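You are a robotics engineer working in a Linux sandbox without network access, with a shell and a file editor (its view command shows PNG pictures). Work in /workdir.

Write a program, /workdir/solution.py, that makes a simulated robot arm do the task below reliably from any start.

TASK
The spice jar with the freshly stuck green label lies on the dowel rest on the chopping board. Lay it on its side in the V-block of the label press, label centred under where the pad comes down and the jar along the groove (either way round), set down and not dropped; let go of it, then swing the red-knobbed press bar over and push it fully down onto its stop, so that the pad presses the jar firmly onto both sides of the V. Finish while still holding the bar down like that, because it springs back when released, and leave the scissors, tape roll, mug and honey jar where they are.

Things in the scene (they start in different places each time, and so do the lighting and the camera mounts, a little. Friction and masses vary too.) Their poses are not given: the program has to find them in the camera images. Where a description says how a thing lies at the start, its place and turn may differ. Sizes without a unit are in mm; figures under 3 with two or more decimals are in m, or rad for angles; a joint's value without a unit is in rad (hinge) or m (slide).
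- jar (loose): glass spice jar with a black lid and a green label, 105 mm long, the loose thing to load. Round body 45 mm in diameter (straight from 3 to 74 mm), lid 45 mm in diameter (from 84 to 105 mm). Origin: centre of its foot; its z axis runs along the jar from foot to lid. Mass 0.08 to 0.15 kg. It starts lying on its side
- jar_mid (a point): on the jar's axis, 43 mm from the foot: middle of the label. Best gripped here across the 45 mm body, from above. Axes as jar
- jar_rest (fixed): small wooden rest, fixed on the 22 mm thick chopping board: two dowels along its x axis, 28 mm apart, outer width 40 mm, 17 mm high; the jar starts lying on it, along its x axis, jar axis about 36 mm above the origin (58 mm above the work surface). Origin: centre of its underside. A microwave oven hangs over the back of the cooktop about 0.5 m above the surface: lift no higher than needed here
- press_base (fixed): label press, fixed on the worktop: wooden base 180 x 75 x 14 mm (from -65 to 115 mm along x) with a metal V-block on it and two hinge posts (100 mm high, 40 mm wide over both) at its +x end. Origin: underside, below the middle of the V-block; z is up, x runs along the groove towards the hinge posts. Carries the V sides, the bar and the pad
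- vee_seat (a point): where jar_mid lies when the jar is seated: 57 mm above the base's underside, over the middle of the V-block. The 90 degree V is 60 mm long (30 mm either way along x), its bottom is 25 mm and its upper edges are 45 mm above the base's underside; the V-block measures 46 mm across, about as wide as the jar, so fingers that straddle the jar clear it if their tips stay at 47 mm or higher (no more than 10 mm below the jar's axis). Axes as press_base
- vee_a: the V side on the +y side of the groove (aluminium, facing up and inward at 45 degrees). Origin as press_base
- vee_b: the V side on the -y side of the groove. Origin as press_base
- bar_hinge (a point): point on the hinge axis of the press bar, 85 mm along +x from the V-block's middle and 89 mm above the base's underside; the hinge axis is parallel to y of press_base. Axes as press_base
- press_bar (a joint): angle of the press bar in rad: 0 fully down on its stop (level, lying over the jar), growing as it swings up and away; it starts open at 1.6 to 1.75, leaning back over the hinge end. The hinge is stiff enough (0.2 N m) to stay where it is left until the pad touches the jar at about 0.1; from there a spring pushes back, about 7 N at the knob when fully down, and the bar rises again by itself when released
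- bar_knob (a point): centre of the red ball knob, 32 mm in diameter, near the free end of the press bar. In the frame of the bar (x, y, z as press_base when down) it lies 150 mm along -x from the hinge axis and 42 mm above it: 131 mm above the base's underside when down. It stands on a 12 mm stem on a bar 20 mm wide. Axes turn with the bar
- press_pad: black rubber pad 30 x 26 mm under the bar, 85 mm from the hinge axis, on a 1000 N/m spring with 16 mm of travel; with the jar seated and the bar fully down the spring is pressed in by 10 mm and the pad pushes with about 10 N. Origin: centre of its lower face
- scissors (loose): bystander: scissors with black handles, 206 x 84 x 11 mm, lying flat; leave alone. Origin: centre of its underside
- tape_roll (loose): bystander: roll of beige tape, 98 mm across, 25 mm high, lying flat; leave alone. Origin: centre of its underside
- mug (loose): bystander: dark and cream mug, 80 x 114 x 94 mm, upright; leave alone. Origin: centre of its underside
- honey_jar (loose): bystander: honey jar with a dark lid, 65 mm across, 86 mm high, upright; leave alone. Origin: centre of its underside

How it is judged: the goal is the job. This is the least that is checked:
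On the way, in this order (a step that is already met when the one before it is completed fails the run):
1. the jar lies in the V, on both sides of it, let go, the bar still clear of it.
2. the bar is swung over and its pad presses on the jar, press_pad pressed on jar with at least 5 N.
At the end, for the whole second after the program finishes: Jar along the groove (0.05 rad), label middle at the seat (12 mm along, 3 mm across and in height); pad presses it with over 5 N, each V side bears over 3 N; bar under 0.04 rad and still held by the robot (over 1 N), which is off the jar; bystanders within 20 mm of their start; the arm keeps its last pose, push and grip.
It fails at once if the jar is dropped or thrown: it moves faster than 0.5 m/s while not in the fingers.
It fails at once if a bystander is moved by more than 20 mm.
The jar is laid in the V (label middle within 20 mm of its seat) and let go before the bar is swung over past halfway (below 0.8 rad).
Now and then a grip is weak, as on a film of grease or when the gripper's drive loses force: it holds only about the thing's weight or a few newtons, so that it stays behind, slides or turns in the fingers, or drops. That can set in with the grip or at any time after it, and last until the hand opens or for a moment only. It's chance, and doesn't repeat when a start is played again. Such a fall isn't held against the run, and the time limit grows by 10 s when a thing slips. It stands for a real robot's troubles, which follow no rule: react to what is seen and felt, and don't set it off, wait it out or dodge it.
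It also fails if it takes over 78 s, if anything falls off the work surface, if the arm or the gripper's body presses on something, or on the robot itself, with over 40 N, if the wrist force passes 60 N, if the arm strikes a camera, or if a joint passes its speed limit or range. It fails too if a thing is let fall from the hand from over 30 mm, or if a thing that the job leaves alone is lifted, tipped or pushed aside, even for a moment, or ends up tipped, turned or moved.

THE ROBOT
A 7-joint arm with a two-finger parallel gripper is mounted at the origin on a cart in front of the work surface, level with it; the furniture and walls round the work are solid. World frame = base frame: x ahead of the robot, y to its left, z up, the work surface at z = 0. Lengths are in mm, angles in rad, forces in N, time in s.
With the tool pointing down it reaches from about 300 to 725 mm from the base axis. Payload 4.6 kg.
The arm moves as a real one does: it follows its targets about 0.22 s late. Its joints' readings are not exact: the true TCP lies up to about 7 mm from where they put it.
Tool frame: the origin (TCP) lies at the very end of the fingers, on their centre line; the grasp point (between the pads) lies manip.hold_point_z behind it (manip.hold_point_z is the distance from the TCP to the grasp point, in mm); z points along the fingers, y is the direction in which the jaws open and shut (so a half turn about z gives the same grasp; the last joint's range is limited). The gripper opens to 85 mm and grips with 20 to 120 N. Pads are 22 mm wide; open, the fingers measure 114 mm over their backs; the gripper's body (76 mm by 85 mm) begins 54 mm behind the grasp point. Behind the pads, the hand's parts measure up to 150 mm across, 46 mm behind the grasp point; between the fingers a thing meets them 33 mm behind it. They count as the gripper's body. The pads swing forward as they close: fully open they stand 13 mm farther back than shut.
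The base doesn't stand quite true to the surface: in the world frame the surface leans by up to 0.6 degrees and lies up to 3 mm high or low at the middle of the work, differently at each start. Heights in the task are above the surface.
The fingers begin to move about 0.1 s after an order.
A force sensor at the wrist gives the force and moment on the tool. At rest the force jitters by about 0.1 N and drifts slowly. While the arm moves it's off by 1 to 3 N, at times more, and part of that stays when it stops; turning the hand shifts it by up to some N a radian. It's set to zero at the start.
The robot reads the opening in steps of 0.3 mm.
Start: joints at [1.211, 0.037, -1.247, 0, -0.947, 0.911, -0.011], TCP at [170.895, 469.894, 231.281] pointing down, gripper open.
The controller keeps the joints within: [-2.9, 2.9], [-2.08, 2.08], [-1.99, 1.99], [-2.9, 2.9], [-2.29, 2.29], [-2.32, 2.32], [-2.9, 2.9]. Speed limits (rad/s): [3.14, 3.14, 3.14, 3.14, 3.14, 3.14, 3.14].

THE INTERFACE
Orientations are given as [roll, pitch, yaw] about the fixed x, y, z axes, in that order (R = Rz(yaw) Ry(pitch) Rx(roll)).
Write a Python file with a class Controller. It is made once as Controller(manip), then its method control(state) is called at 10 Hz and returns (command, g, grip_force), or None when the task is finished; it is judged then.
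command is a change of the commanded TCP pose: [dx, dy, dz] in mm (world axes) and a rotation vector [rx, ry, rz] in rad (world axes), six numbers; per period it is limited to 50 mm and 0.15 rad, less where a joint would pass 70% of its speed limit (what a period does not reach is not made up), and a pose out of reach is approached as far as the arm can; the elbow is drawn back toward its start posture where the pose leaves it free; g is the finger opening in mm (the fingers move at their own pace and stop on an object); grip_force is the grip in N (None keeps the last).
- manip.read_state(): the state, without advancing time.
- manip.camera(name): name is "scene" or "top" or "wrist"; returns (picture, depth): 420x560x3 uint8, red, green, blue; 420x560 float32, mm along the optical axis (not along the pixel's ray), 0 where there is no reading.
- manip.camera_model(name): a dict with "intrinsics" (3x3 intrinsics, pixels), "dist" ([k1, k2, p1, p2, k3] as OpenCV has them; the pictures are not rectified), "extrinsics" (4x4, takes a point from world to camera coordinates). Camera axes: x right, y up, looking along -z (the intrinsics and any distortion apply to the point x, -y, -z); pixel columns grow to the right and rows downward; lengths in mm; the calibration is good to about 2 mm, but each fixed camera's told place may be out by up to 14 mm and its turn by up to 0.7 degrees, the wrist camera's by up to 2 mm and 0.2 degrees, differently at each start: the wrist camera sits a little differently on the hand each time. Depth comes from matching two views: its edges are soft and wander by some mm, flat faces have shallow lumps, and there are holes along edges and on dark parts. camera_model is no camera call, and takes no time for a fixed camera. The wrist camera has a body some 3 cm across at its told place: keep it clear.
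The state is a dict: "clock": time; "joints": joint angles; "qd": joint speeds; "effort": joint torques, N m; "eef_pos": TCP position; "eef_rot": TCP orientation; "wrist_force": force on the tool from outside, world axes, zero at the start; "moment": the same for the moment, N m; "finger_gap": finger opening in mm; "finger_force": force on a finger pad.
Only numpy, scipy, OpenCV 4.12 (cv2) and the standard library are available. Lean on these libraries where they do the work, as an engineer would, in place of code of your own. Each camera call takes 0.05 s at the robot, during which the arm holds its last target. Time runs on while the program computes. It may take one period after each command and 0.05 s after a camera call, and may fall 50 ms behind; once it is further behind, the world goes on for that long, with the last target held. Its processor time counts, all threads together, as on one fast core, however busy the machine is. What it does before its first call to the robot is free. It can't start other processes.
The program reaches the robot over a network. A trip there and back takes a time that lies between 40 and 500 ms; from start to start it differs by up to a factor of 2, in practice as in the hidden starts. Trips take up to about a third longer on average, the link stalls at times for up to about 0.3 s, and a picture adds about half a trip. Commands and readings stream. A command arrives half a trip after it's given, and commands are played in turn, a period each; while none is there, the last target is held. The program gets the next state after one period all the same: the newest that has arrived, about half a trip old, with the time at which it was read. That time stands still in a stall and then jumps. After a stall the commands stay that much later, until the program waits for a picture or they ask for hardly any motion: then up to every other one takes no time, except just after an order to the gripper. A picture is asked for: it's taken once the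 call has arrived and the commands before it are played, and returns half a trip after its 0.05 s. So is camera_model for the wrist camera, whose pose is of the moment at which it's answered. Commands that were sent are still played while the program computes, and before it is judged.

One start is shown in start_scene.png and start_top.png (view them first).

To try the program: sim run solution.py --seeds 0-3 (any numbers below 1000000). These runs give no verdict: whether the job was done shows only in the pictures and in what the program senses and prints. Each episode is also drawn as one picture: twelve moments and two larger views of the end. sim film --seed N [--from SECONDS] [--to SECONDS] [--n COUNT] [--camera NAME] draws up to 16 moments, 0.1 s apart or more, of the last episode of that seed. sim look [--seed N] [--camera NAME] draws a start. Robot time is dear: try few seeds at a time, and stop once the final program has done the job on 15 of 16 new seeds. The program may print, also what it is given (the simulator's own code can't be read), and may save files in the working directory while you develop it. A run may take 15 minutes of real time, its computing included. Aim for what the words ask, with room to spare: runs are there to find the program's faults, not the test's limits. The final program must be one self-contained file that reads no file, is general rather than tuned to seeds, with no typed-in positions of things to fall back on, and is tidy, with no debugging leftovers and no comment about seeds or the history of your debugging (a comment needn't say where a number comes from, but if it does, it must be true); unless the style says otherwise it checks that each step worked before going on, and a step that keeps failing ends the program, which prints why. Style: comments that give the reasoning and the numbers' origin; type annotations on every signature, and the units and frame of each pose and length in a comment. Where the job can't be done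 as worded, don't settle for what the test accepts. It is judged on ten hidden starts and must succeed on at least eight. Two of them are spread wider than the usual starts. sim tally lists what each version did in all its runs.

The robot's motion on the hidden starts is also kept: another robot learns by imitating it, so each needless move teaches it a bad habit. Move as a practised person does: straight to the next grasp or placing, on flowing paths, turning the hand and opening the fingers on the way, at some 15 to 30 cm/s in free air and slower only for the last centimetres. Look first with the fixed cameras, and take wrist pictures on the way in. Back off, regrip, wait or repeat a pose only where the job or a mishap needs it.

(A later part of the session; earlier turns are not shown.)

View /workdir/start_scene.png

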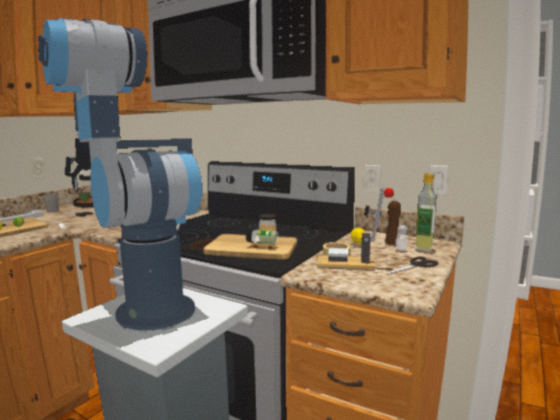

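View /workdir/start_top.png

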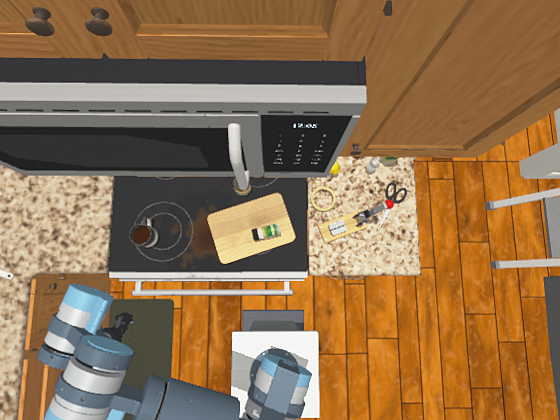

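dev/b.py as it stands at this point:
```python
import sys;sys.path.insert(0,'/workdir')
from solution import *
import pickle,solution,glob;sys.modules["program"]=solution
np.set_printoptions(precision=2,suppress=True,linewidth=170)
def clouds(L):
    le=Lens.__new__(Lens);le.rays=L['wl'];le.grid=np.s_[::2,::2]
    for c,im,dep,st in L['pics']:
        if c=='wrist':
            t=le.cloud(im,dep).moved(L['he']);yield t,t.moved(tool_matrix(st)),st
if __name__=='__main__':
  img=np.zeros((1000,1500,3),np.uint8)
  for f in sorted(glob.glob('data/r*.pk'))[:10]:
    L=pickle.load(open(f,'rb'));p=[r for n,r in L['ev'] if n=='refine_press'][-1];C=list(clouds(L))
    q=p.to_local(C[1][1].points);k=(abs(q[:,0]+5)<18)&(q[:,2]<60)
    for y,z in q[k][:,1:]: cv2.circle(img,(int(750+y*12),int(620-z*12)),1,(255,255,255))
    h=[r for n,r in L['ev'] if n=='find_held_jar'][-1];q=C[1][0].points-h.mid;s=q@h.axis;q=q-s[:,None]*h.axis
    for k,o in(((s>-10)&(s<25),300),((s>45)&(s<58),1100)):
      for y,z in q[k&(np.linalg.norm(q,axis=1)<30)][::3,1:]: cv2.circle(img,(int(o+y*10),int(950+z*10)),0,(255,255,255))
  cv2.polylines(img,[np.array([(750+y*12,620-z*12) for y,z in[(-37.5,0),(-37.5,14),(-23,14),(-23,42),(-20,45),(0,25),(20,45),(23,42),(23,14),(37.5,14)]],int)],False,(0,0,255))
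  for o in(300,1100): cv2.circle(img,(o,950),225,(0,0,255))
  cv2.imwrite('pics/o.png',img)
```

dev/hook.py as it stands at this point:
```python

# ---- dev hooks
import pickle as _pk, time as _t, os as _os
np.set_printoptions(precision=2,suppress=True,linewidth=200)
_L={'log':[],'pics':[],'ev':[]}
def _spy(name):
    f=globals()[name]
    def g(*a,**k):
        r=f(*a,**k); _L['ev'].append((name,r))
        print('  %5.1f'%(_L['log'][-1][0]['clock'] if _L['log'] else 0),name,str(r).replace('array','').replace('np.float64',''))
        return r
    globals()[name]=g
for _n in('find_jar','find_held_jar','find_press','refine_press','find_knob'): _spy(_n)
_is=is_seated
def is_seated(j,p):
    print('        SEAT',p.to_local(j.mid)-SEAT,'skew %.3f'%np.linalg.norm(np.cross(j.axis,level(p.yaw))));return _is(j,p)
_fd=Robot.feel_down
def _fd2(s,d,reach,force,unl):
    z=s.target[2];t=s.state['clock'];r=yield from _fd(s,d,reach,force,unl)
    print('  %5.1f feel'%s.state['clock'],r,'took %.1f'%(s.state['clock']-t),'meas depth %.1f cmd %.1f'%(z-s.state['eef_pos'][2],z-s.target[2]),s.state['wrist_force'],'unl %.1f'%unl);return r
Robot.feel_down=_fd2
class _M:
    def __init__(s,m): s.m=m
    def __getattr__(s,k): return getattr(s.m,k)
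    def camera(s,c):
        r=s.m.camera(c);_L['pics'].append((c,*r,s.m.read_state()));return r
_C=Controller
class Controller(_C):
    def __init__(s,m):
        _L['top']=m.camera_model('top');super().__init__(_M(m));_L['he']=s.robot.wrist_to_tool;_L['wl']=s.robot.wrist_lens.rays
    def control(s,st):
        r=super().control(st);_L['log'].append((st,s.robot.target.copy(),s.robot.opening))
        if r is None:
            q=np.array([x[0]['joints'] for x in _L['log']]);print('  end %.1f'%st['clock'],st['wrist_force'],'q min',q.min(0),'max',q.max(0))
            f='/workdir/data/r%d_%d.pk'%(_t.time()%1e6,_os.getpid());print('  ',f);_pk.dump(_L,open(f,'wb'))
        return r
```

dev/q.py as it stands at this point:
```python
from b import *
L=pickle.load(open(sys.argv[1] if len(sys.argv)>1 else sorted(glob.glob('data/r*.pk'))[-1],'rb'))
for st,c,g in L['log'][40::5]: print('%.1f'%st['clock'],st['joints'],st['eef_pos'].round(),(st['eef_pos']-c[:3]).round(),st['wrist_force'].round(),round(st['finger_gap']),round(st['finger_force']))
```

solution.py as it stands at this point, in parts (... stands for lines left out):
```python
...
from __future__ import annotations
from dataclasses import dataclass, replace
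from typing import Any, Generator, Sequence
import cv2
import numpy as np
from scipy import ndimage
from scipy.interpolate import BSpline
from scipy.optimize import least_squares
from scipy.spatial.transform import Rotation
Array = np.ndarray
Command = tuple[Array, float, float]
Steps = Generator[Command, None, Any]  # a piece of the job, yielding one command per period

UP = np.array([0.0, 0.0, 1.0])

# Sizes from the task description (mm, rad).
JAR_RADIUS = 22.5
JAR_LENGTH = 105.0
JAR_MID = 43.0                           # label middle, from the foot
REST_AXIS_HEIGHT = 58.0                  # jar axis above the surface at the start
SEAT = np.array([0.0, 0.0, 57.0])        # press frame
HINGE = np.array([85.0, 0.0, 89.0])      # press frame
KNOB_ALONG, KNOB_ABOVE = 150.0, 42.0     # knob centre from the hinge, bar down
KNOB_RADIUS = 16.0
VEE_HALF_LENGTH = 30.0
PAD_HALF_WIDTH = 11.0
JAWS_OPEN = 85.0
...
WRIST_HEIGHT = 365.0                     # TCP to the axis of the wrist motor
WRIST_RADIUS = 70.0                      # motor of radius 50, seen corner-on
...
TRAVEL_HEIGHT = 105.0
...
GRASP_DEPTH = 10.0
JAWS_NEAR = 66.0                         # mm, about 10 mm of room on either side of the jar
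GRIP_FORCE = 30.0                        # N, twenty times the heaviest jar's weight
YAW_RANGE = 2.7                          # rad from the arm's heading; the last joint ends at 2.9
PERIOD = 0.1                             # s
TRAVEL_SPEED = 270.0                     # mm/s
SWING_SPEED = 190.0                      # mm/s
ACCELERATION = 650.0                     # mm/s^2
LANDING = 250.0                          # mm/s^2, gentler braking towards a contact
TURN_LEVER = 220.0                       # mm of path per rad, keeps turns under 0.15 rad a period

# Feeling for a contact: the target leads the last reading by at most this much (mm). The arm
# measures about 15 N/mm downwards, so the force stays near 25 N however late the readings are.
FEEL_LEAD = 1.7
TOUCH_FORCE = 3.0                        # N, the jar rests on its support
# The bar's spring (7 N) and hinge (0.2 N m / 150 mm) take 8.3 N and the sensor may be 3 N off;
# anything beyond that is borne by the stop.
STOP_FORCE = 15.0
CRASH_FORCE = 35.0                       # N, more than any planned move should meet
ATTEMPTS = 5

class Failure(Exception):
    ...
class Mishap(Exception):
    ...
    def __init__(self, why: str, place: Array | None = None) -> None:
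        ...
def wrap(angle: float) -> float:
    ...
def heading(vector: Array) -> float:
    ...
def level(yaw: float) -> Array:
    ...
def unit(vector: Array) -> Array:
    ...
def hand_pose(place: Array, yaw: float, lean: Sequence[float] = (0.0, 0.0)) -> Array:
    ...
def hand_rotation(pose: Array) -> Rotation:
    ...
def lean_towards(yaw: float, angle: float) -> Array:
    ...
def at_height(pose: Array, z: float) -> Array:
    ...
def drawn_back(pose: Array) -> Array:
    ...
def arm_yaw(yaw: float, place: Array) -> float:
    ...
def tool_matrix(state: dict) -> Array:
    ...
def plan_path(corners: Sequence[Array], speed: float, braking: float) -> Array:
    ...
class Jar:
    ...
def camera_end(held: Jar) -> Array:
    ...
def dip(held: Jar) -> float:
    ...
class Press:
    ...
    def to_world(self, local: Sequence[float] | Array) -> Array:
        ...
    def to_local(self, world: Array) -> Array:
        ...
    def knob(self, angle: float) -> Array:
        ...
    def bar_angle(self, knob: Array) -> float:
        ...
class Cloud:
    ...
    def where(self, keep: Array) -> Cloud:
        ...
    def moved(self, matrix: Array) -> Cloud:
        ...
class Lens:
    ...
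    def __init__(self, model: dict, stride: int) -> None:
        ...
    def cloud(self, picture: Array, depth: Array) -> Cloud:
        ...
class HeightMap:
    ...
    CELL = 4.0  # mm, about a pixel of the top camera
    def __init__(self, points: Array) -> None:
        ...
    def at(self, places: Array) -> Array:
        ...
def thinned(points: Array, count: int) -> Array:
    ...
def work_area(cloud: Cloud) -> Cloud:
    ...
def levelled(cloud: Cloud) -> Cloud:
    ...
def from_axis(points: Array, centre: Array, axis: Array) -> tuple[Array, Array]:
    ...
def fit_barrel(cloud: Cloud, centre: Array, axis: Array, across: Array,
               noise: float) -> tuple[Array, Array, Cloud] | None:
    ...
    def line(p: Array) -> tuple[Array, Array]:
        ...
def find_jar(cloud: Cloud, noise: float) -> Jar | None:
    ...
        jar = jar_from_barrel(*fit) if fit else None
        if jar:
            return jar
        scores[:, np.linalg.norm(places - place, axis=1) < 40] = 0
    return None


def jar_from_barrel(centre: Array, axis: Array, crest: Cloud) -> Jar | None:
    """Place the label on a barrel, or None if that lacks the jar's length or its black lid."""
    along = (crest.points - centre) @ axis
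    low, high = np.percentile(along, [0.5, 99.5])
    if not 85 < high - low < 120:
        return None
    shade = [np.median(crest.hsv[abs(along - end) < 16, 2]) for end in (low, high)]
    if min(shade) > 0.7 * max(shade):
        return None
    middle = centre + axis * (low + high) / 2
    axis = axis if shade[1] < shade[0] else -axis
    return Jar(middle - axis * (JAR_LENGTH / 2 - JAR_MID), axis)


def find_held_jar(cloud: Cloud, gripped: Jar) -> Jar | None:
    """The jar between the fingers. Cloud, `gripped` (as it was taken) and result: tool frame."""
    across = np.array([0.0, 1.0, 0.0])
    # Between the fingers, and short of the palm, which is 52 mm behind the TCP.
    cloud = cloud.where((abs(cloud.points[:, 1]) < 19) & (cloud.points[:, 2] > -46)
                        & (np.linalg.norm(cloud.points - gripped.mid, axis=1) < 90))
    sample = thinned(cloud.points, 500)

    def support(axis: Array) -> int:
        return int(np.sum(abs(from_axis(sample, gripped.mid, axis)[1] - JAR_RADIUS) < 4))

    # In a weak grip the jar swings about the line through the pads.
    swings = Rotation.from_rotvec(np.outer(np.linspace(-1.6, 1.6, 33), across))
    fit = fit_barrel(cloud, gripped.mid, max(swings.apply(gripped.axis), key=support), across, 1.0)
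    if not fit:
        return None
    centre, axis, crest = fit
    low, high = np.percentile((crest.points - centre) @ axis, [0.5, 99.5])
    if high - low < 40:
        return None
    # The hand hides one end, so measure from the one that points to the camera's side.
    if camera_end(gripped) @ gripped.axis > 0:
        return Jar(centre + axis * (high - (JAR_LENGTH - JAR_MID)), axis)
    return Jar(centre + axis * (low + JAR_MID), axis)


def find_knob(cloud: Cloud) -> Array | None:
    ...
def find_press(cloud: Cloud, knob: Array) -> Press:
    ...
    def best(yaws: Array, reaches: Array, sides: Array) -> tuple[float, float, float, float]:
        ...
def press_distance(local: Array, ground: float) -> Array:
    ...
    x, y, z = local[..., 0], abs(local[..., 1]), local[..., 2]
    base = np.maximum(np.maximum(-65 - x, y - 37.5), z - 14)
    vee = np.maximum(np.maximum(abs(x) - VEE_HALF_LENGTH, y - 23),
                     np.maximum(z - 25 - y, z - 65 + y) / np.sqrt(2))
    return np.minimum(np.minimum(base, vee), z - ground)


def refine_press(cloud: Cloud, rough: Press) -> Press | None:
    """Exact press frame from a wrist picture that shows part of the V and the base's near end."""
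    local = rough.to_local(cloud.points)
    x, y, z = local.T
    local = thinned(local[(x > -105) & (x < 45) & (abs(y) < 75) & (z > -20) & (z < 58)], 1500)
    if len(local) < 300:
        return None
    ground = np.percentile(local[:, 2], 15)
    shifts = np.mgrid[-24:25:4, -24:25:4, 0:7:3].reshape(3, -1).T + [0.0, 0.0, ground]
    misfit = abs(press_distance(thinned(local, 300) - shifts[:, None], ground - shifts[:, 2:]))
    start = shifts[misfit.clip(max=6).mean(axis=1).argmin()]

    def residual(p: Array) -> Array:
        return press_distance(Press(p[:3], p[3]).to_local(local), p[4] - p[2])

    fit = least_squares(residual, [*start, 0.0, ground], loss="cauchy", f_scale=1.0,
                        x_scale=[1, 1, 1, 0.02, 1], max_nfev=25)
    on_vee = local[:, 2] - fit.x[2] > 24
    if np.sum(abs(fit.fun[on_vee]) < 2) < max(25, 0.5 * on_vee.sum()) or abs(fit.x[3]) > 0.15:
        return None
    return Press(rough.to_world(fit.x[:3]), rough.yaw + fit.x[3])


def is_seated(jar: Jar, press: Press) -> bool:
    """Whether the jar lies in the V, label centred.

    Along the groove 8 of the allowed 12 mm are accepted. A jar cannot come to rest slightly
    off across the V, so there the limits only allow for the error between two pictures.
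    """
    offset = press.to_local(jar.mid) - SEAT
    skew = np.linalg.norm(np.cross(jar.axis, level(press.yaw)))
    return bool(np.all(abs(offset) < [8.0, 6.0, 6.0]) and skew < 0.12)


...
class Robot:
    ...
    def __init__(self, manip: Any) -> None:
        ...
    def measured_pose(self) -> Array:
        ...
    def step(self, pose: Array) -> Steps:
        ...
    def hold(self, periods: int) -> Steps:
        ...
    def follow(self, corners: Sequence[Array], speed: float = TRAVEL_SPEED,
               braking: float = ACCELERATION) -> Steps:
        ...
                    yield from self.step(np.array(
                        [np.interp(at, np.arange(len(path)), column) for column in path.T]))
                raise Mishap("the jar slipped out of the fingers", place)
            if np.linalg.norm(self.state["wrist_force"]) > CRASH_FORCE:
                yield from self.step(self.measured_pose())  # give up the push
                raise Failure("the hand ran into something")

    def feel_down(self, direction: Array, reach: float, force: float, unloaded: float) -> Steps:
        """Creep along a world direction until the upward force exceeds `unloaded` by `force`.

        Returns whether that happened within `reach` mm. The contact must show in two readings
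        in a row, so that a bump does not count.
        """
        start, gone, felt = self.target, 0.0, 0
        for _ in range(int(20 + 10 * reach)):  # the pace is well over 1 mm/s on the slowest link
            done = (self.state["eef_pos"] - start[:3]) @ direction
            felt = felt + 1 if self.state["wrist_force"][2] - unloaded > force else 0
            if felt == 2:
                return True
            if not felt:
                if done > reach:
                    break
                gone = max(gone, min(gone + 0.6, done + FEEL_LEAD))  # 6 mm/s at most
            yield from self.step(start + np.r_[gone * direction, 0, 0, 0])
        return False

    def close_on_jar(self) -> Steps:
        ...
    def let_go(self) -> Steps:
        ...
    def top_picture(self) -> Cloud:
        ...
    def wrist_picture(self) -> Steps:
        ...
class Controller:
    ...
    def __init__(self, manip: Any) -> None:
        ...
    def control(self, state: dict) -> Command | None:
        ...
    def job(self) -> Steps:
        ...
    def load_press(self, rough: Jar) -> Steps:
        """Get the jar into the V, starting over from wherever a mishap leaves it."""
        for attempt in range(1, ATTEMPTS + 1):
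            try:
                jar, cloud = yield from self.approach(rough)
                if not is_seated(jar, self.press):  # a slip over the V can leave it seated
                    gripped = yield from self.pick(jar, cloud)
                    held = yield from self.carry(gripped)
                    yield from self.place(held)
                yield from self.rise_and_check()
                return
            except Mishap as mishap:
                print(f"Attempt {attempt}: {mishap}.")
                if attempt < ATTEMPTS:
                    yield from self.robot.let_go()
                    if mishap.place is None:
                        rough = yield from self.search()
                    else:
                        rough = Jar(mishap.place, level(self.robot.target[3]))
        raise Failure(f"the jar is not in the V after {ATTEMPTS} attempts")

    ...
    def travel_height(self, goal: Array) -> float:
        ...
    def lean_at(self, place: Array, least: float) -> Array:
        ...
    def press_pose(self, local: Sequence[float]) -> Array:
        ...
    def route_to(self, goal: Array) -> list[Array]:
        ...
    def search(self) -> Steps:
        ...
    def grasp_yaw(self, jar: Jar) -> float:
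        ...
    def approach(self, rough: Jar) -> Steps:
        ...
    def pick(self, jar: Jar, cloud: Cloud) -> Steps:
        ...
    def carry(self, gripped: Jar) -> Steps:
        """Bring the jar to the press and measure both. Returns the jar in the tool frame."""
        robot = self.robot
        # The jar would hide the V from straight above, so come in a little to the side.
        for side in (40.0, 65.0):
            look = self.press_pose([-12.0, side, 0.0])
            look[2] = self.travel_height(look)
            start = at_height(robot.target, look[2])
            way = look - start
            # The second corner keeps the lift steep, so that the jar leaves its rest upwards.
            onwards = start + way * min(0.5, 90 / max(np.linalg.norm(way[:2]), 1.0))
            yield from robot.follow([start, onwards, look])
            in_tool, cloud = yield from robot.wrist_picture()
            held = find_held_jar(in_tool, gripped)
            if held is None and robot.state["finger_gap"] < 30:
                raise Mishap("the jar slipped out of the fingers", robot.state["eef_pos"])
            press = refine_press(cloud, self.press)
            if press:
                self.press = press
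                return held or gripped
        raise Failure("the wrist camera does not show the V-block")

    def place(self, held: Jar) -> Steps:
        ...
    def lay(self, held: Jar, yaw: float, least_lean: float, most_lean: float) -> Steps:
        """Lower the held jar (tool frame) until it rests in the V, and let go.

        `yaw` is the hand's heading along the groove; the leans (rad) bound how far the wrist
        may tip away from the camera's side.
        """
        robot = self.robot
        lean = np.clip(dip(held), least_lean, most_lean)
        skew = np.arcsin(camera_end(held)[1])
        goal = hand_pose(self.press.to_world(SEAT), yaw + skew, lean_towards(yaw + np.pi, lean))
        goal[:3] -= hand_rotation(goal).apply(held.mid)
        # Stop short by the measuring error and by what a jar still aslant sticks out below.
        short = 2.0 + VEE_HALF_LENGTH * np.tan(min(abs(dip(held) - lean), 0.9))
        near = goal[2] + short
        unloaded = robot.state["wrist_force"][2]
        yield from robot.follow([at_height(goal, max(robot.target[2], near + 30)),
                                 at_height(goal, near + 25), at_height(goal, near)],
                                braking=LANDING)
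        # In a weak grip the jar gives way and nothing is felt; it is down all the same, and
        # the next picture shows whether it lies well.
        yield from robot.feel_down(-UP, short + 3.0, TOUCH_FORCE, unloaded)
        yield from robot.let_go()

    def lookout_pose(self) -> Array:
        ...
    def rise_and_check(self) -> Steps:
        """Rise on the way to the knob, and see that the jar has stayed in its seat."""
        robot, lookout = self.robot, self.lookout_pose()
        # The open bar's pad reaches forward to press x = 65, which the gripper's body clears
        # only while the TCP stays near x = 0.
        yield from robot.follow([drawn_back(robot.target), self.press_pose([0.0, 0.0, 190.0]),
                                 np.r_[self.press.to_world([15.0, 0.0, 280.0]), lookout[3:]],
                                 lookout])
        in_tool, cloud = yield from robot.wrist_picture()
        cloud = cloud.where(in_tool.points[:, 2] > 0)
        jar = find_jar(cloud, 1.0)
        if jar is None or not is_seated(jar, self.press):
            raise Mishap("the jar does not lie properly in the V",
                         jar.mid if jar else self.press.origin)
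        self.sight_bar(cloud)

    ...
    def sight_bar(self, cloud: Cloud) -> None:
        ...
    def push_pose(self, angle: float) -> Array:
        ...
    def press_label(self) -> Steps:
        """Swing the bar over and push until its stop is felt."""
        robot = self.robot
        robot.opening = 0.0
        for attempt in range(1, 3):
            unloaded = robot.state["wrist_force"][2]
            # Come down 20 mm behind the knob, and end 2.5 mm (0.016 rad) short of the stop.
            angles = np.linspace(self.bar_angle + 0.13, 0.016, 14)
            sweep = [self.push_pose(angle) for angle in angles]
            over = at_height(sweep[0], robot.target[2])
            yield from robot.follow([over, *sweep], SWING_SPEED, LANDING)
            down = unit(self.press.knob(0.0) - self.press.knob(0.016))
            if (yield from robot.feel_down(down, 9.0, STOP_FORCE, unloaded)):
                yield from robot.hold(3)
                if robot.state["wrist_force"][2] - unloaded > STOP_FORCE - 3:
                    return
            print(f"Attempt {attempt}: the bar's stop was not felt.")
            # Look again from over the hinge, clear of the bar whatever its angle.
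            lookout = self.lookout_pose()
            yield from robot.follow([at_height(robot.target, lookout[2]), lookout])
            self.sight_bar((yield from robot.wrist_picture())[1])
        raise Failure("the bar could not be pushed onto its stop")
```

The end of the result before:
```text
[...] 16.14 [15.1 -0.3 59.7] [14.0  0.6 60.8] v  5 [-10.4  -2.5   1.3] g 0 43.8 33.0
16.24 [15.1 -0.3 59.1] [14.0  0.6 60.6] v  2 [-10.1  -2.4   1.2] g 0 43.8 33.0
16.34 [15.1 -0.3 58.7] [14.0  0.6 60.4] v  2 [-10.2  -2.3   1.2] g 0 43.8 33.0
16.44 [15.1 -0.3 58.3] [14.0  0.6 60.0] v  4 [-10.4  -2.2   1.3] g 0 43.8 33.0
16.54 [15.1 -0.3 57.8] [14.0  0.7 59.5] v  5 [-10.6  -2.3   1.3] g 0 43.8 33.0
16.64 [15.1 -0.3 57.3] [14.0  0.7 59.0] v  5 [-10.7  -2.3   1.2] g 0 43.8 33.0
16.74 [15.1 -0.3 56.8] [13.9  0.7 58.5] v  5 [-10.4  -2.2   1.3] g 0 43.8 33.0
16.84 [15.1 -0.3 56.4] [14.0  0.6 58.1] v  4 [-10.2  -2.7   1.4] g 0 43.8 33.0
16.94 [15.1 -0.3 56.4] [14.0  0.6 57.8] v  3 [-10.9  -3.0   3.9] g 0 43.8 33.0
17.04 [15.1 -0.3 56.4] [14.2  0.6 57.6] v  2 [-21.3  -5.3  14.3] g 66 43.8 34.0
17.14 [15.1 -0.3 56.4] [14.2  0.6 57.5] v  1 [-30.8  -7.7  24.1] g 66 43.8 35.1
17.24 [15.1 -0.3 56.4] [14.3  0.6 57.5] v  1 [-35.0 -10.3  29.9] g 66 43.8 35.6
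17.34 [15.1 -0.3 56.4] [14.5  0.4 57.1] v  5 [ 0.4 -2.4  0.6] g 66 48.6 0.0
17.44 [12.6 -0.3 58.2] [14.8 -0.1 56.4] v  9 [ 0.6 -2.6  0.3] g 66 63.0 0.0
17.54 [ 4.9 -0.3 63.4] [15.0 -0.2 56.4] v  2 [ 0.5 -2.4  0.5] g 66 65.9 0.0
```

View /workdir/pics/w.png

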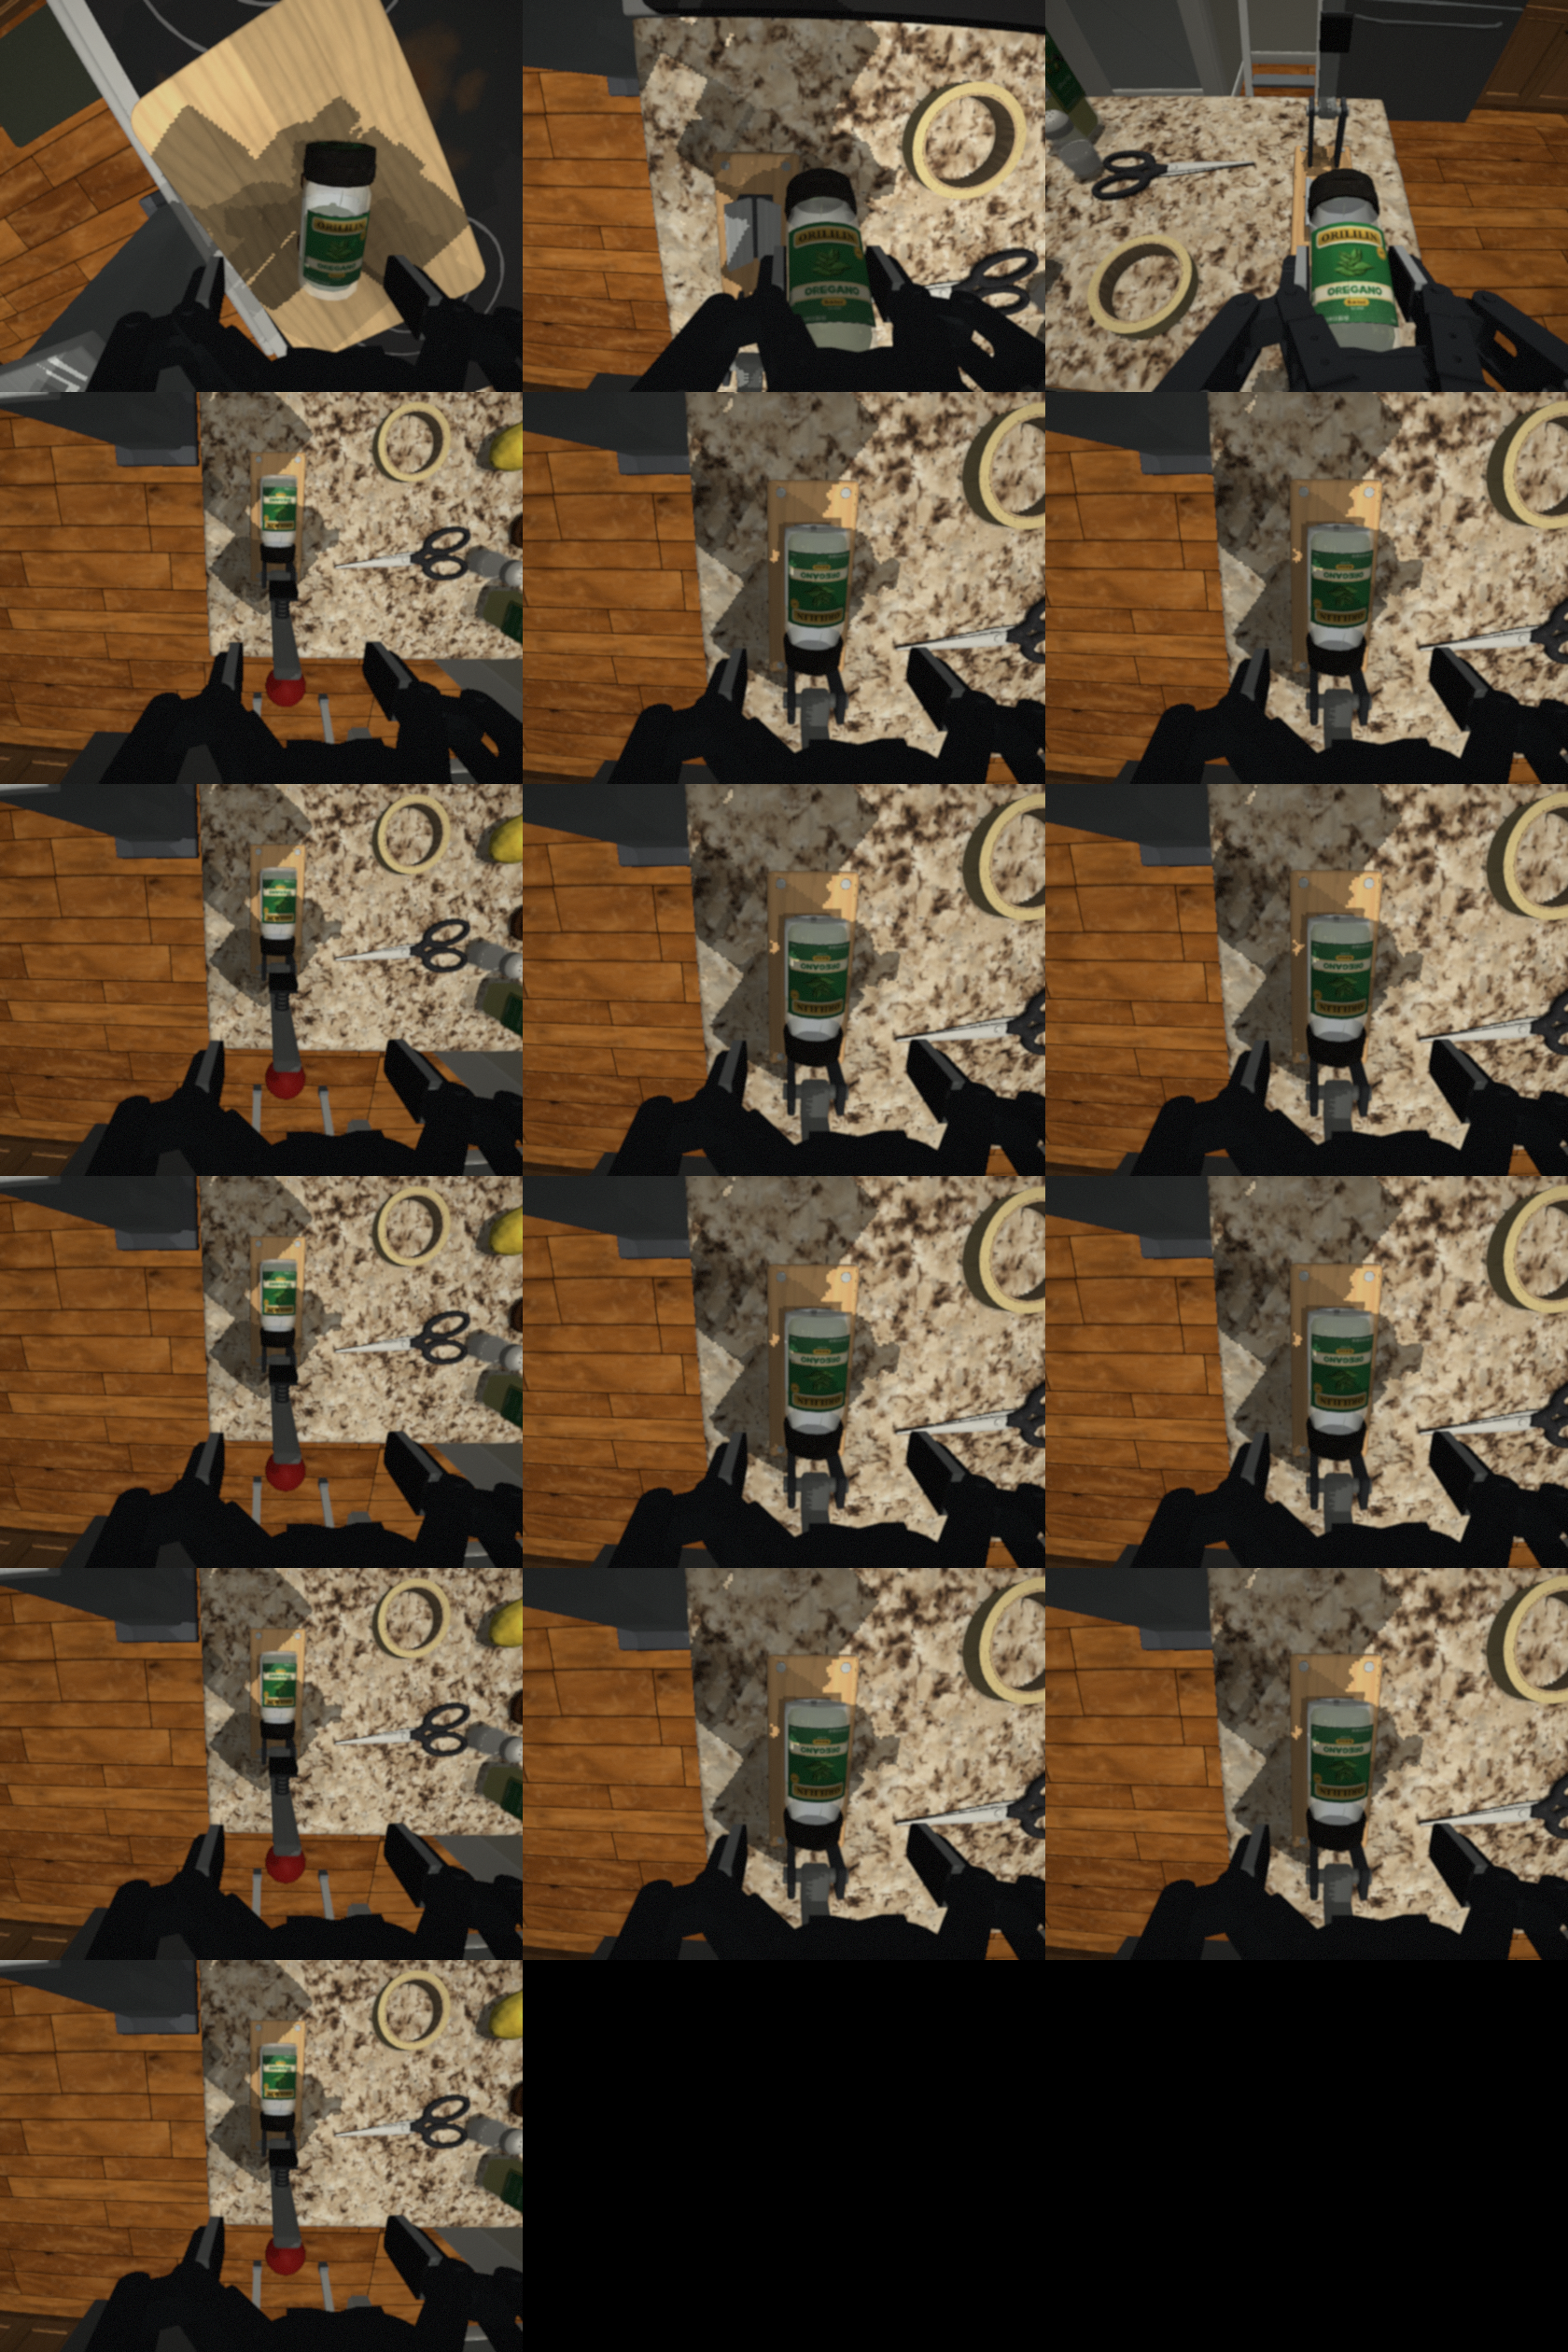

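```bash
cd /workdir; python3 - <<'E'
s=open('solution.py').read()
def rep(a,b):
    global s
    assert s.count(a)==1,(s.count(a),a)
    s=s.replace(a,b)
def between(a,b,new):
    global s
    i=s.index(a);j=s.index(b,i);s=s[:i]+new+s[j:]
rep("JAR_LENGTH = 105.0\n","LID_EDGE = 84.0                          # where the lid begins, from the foot\n")
between("def jar_from_barrel(","def find_held_jar(",'''def label_from_lid(centre: Array, axis: Array, crest: Cloud) -> Array:
    """The label middle on a barrel whose `axis` points to the lid, in the barrel's frame (mm).

    The edge between black lid and pale neck is sharp from every side, whereas the jar's ends
    blur in depth by several mm.
    """
    along = (crest.points - centre) @ axis
    top = along > np.percentile(along, 99.5) - 31  # lid and neck, but not the dark label
    along, shade = along[top], crest.hsv[top, 2]
    dark = shade <= np.percentile(shade, [10, 95]).mean()
    return centre + axis * (np.percentile(along[dark], 4) - (LID_EDGE - JAR_MID))


def jar_from_barrel(centre: Array, axis: Array, crest: Cloud) -> Jar | None:
    """The jar on a barrel, or None if that lacks the jar's 105 mm length or its black lid."""
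    along = (crest.points - centre) @ axis
    low, high = np.percentile(along, [0.5, 99.5])
    shade = [np.median(crest.hsv[abs(along - end) < 16, 2]) for end in (low, high)]
    if not 75 < high - low < 125 or min(shade) > 0.7 * max(shade):
        return None
    axis = axis if shade[1] < shade[0] else -axis
    return Jar(label_from_lid(centre, axis, crest), axis)


''')
rep("Jar(centre + axis * (high - (JAR_LENGTH - JAR_MID)), axis)","Jar(label_from_lid(centre, axis, crest), axis)")
between("def is_seated(","    offset = press","""def is_seated(jar: Jar, press: Press, along: float) -> bool:
    \"\"\"Whether the jar lies in the V with its label within `along` mm of the middle.

    A jar cannot come to rest slightly off across the V, so the other limits only allow for the
    error between two pictures.
    \"\"\"
""")
rep("< [8.0, 6.0, 6.0])","< [along, 6.0, 6.0])")
rep("if not is_seated(jar, self.press):  # a slip","if not is_seated(jar, self.press, 4.0):  # a slip")
rep("not is_seated(jar, self.press):\n","not is_seated(jar, self.press, 8.0):  # of the 12 mm allowed\n")
between("# Feeling for a contact","TOUCH_FORCE",'''# Feeling for a contact, the target leads the last reading by at most this much (mm). The arm
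# measures about 15 N/mm downwards, so the force stays under 25 N however late the readings are.
TOUCH_LEAD, STOP_LEAD = 1.2, 1.7
''')
rep("def feel_down(self, direction: Array, reach: float, force: float, unloaded: float) -> Steps:","def feel_down(self, direction: Array, reach: float, lead: float, force: float,\n                  unloaded: float) -> Steps:")
rep("done + FEEL_LEAD","done + lead")
rep("range(int(20 + 10 * reach)):  # the pace is well over 1 mm/s on the slowest link","range(int(20 + 15 * reach)):  # allows for a pace of 0.7 mm/s on a slow link")
rep("short + 3.0, TOUCH_FORCE","short + 3.0, TOUCH_LEAD, TOUCH_FORCE")
rep("9.0, STOP_FORCE","9.0, STOP_LEAD, STOP_FORCE")
open('solution.py','w').write(s)
s=open('dev/hook.py').read()
s=s.replace("def is_seated(j,p):\n    print(","def is_seated(j,p,a):\n    if abs(p.to_local(j.mid)[0])<60: print(").replace(";return _is(j,p)","\n    return _is(j,p,a)").replace("reach,force,unl","reach,lead,force,unl")
open('dev/hook.py','w').write(s)
E
cat > dev/b3.py <<'E'
from b import *
for f in sorted(glob.glob('data/r*.pk')):
    L=pickle.load(open(f,'rb'));p=[r for n,r in L['ev'] if n=='refine_press'][-1];o=[]
    old=[r for n,r in L['ev'] if n in('find_jar','find_held_jar')]
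    k=0
    for t,w,st in list(clouds(L))[:7]:
        if 40<st['finger_gap']<46: j=find_held_jar(t,Jar(np.array([0,0,-10.]),np.array([1.,0,0])));o.append('H%s'%j.mid.round(1))
        else:
            j=find_jar(w.where(t.points[:,2]>0),1.);o.append(str(j and (p.to_local(j.mid)-SEAT).round(1)))
    c,im,dep,st=L['pics'][0];cl=levelled(Lens(L['top'],1).cloud(im,dep).moved(np.linalg.inv(L['top']['extrinsics'])));j=find_jar(cl,2.)
    print('top d',((j.mid-old[0].mid)@j.axis).round(1),'old0',(p.to_local(old[1].mid)-SEAT).round(1),*o)
E
python3 dev/b3.py
```

```text
top d -2.9 old0 [-604.3   33.7    5.4] [-602.6   32.8    5.4] H[-2.1  0.4 -9.9] [ 2.2 -1.5  0.5]
top d 3.2 old0 [-344.9  107.8    1.7] [-343.3  106.8    1.7] H[-2.1 -1.6 -9.1] [ 2.2 -1.6  0. ]
top d -0.8 old0 [-538.    -9.7    5.9] [-536.8  -11.     5.9] H[ -2.6   0.2 -10.2] [ 2.1 -1.1 -0. ]
top d 0.7 old0 [-441.6   43.1    1.2] [-440.7   42.5    1.2] H[-1.8 -0.2 -9.5] [ 2.  -1.1  0.3]
top d -1.3 old0 [-437.3  117.4    2.9] [-435.6  116.5    2.9] H[-1.6 -0.3 -9.9] [ 2.4 -1.8  0.4]
top d 0.0 old0 [-545.    32.5    6.6] [-544.3   31.7    6.6] H[-2.1  0.5 -7.8] [ 2.2 -1.2 -0.1]
top d 3.9 old0 [-407.9  155.4    1.4] [-407.2  154.1    1.4] H[-2.3 -0.9 -8.7] [ 2.6 -0.8  1.2]
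top d -2.7 old0 [-431.6   39.7    1.9] [-429.3   40.1    1.9] H[-0.9  0.4 -7.8] [ 2.3 -1.2  0.3]
top d 1.0 old0 [-341.8  138.6    0.3] [-340.4  136.4    0.3] H[ -3.2   0.5 -10. ] [ 2.3 -0.9  1.2]
top d -1.8 old0 [-519.8   22.4    5.6] [-518.    21.5    5.6] H[-2.4 -0.7 -8.1] [ 1.2 -1.6  0.3]
top d -0.9 old0 [-537.5  -13.3    5.8] [-536.   -13.8    5.6] [-537.   -14.5    5.3] [-536.2  -14.6    5.4] H[-1.   0.3 -9.8] [ 1.2 -0.6 -0.5]
top d 1.5 old0 [-437.9  112.4    2.7] [-435.8  111.9    2.6] None [-269.5   99.   -24.4] [-270.4   98.7  -24.4] H[-1.5 -0.2 -8.5] [ 2.4 -2.1  0.1]
top d 2.1 old0 [-440.    47.9    1.1] [-438.7   48.     0.8] H[-2.4  0.1 -9.9] [ 2.6 -1.3 -0.1]
top d 0.5 old0 [-545.2   31.3    6.3] [-543.2   30.4    6.1] H[ -3.1   0.6 -10.6] [-548.5   35.2    6.2] [-548.3   35.2    6. ] [-548.3   35.4    6.1] [-548.4   35.3    6.1] H[ -2.1   0.6 -10. ]
top d 0.5 old0 [-544.8   29.9    6.3] [-543.2   29.5    6.2] [-542.3   27.9    6.2] [-541.9   27.9    5.9] [-541.8   27.7    5.8] [-542.1   27.9    5.9] H[ -2.4   0.5 -10.2] [ 1.9 -0.9 -0.5]
top d 4.3 old0 [-407.1  156.4    1.2] [-405.6  155.3    1. ] H[-2.  -0.1 -4.7] [ 4.3 -0.9  0.8]
top d 0.5 old0 [-545.3   36.     5.6] [-543.5   35.3    5.4] H[ -3.    0.4 -10.4] H[ -3.1   0.5 -10.5] [ 6.2 -1.6 -1.1]
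top d -1.1 old0 [-519.1   17.7    5.4] [-516.9   17.3    5.2] [-517.9   17.1    4.8] [-518.1   17.3    5.1] [-517.7   17.3    5.1] [-517.9   17.4    5.1] H[-2.5 -0.9 -9.4] [ 2.3 -1.6 -0.1]
top d -1.1 old0 [-519.8   15.1    5.5] [-517.7   14.8    5.4] H[-8.  -0.7 -8.1] H[-8.2 -0.6 -8.5] [11.  -2.1  0. ] [ 8.6 -2.2 -0.7] [ 8.  -2.   0.3] [11.2 -2.1  0.2]
```

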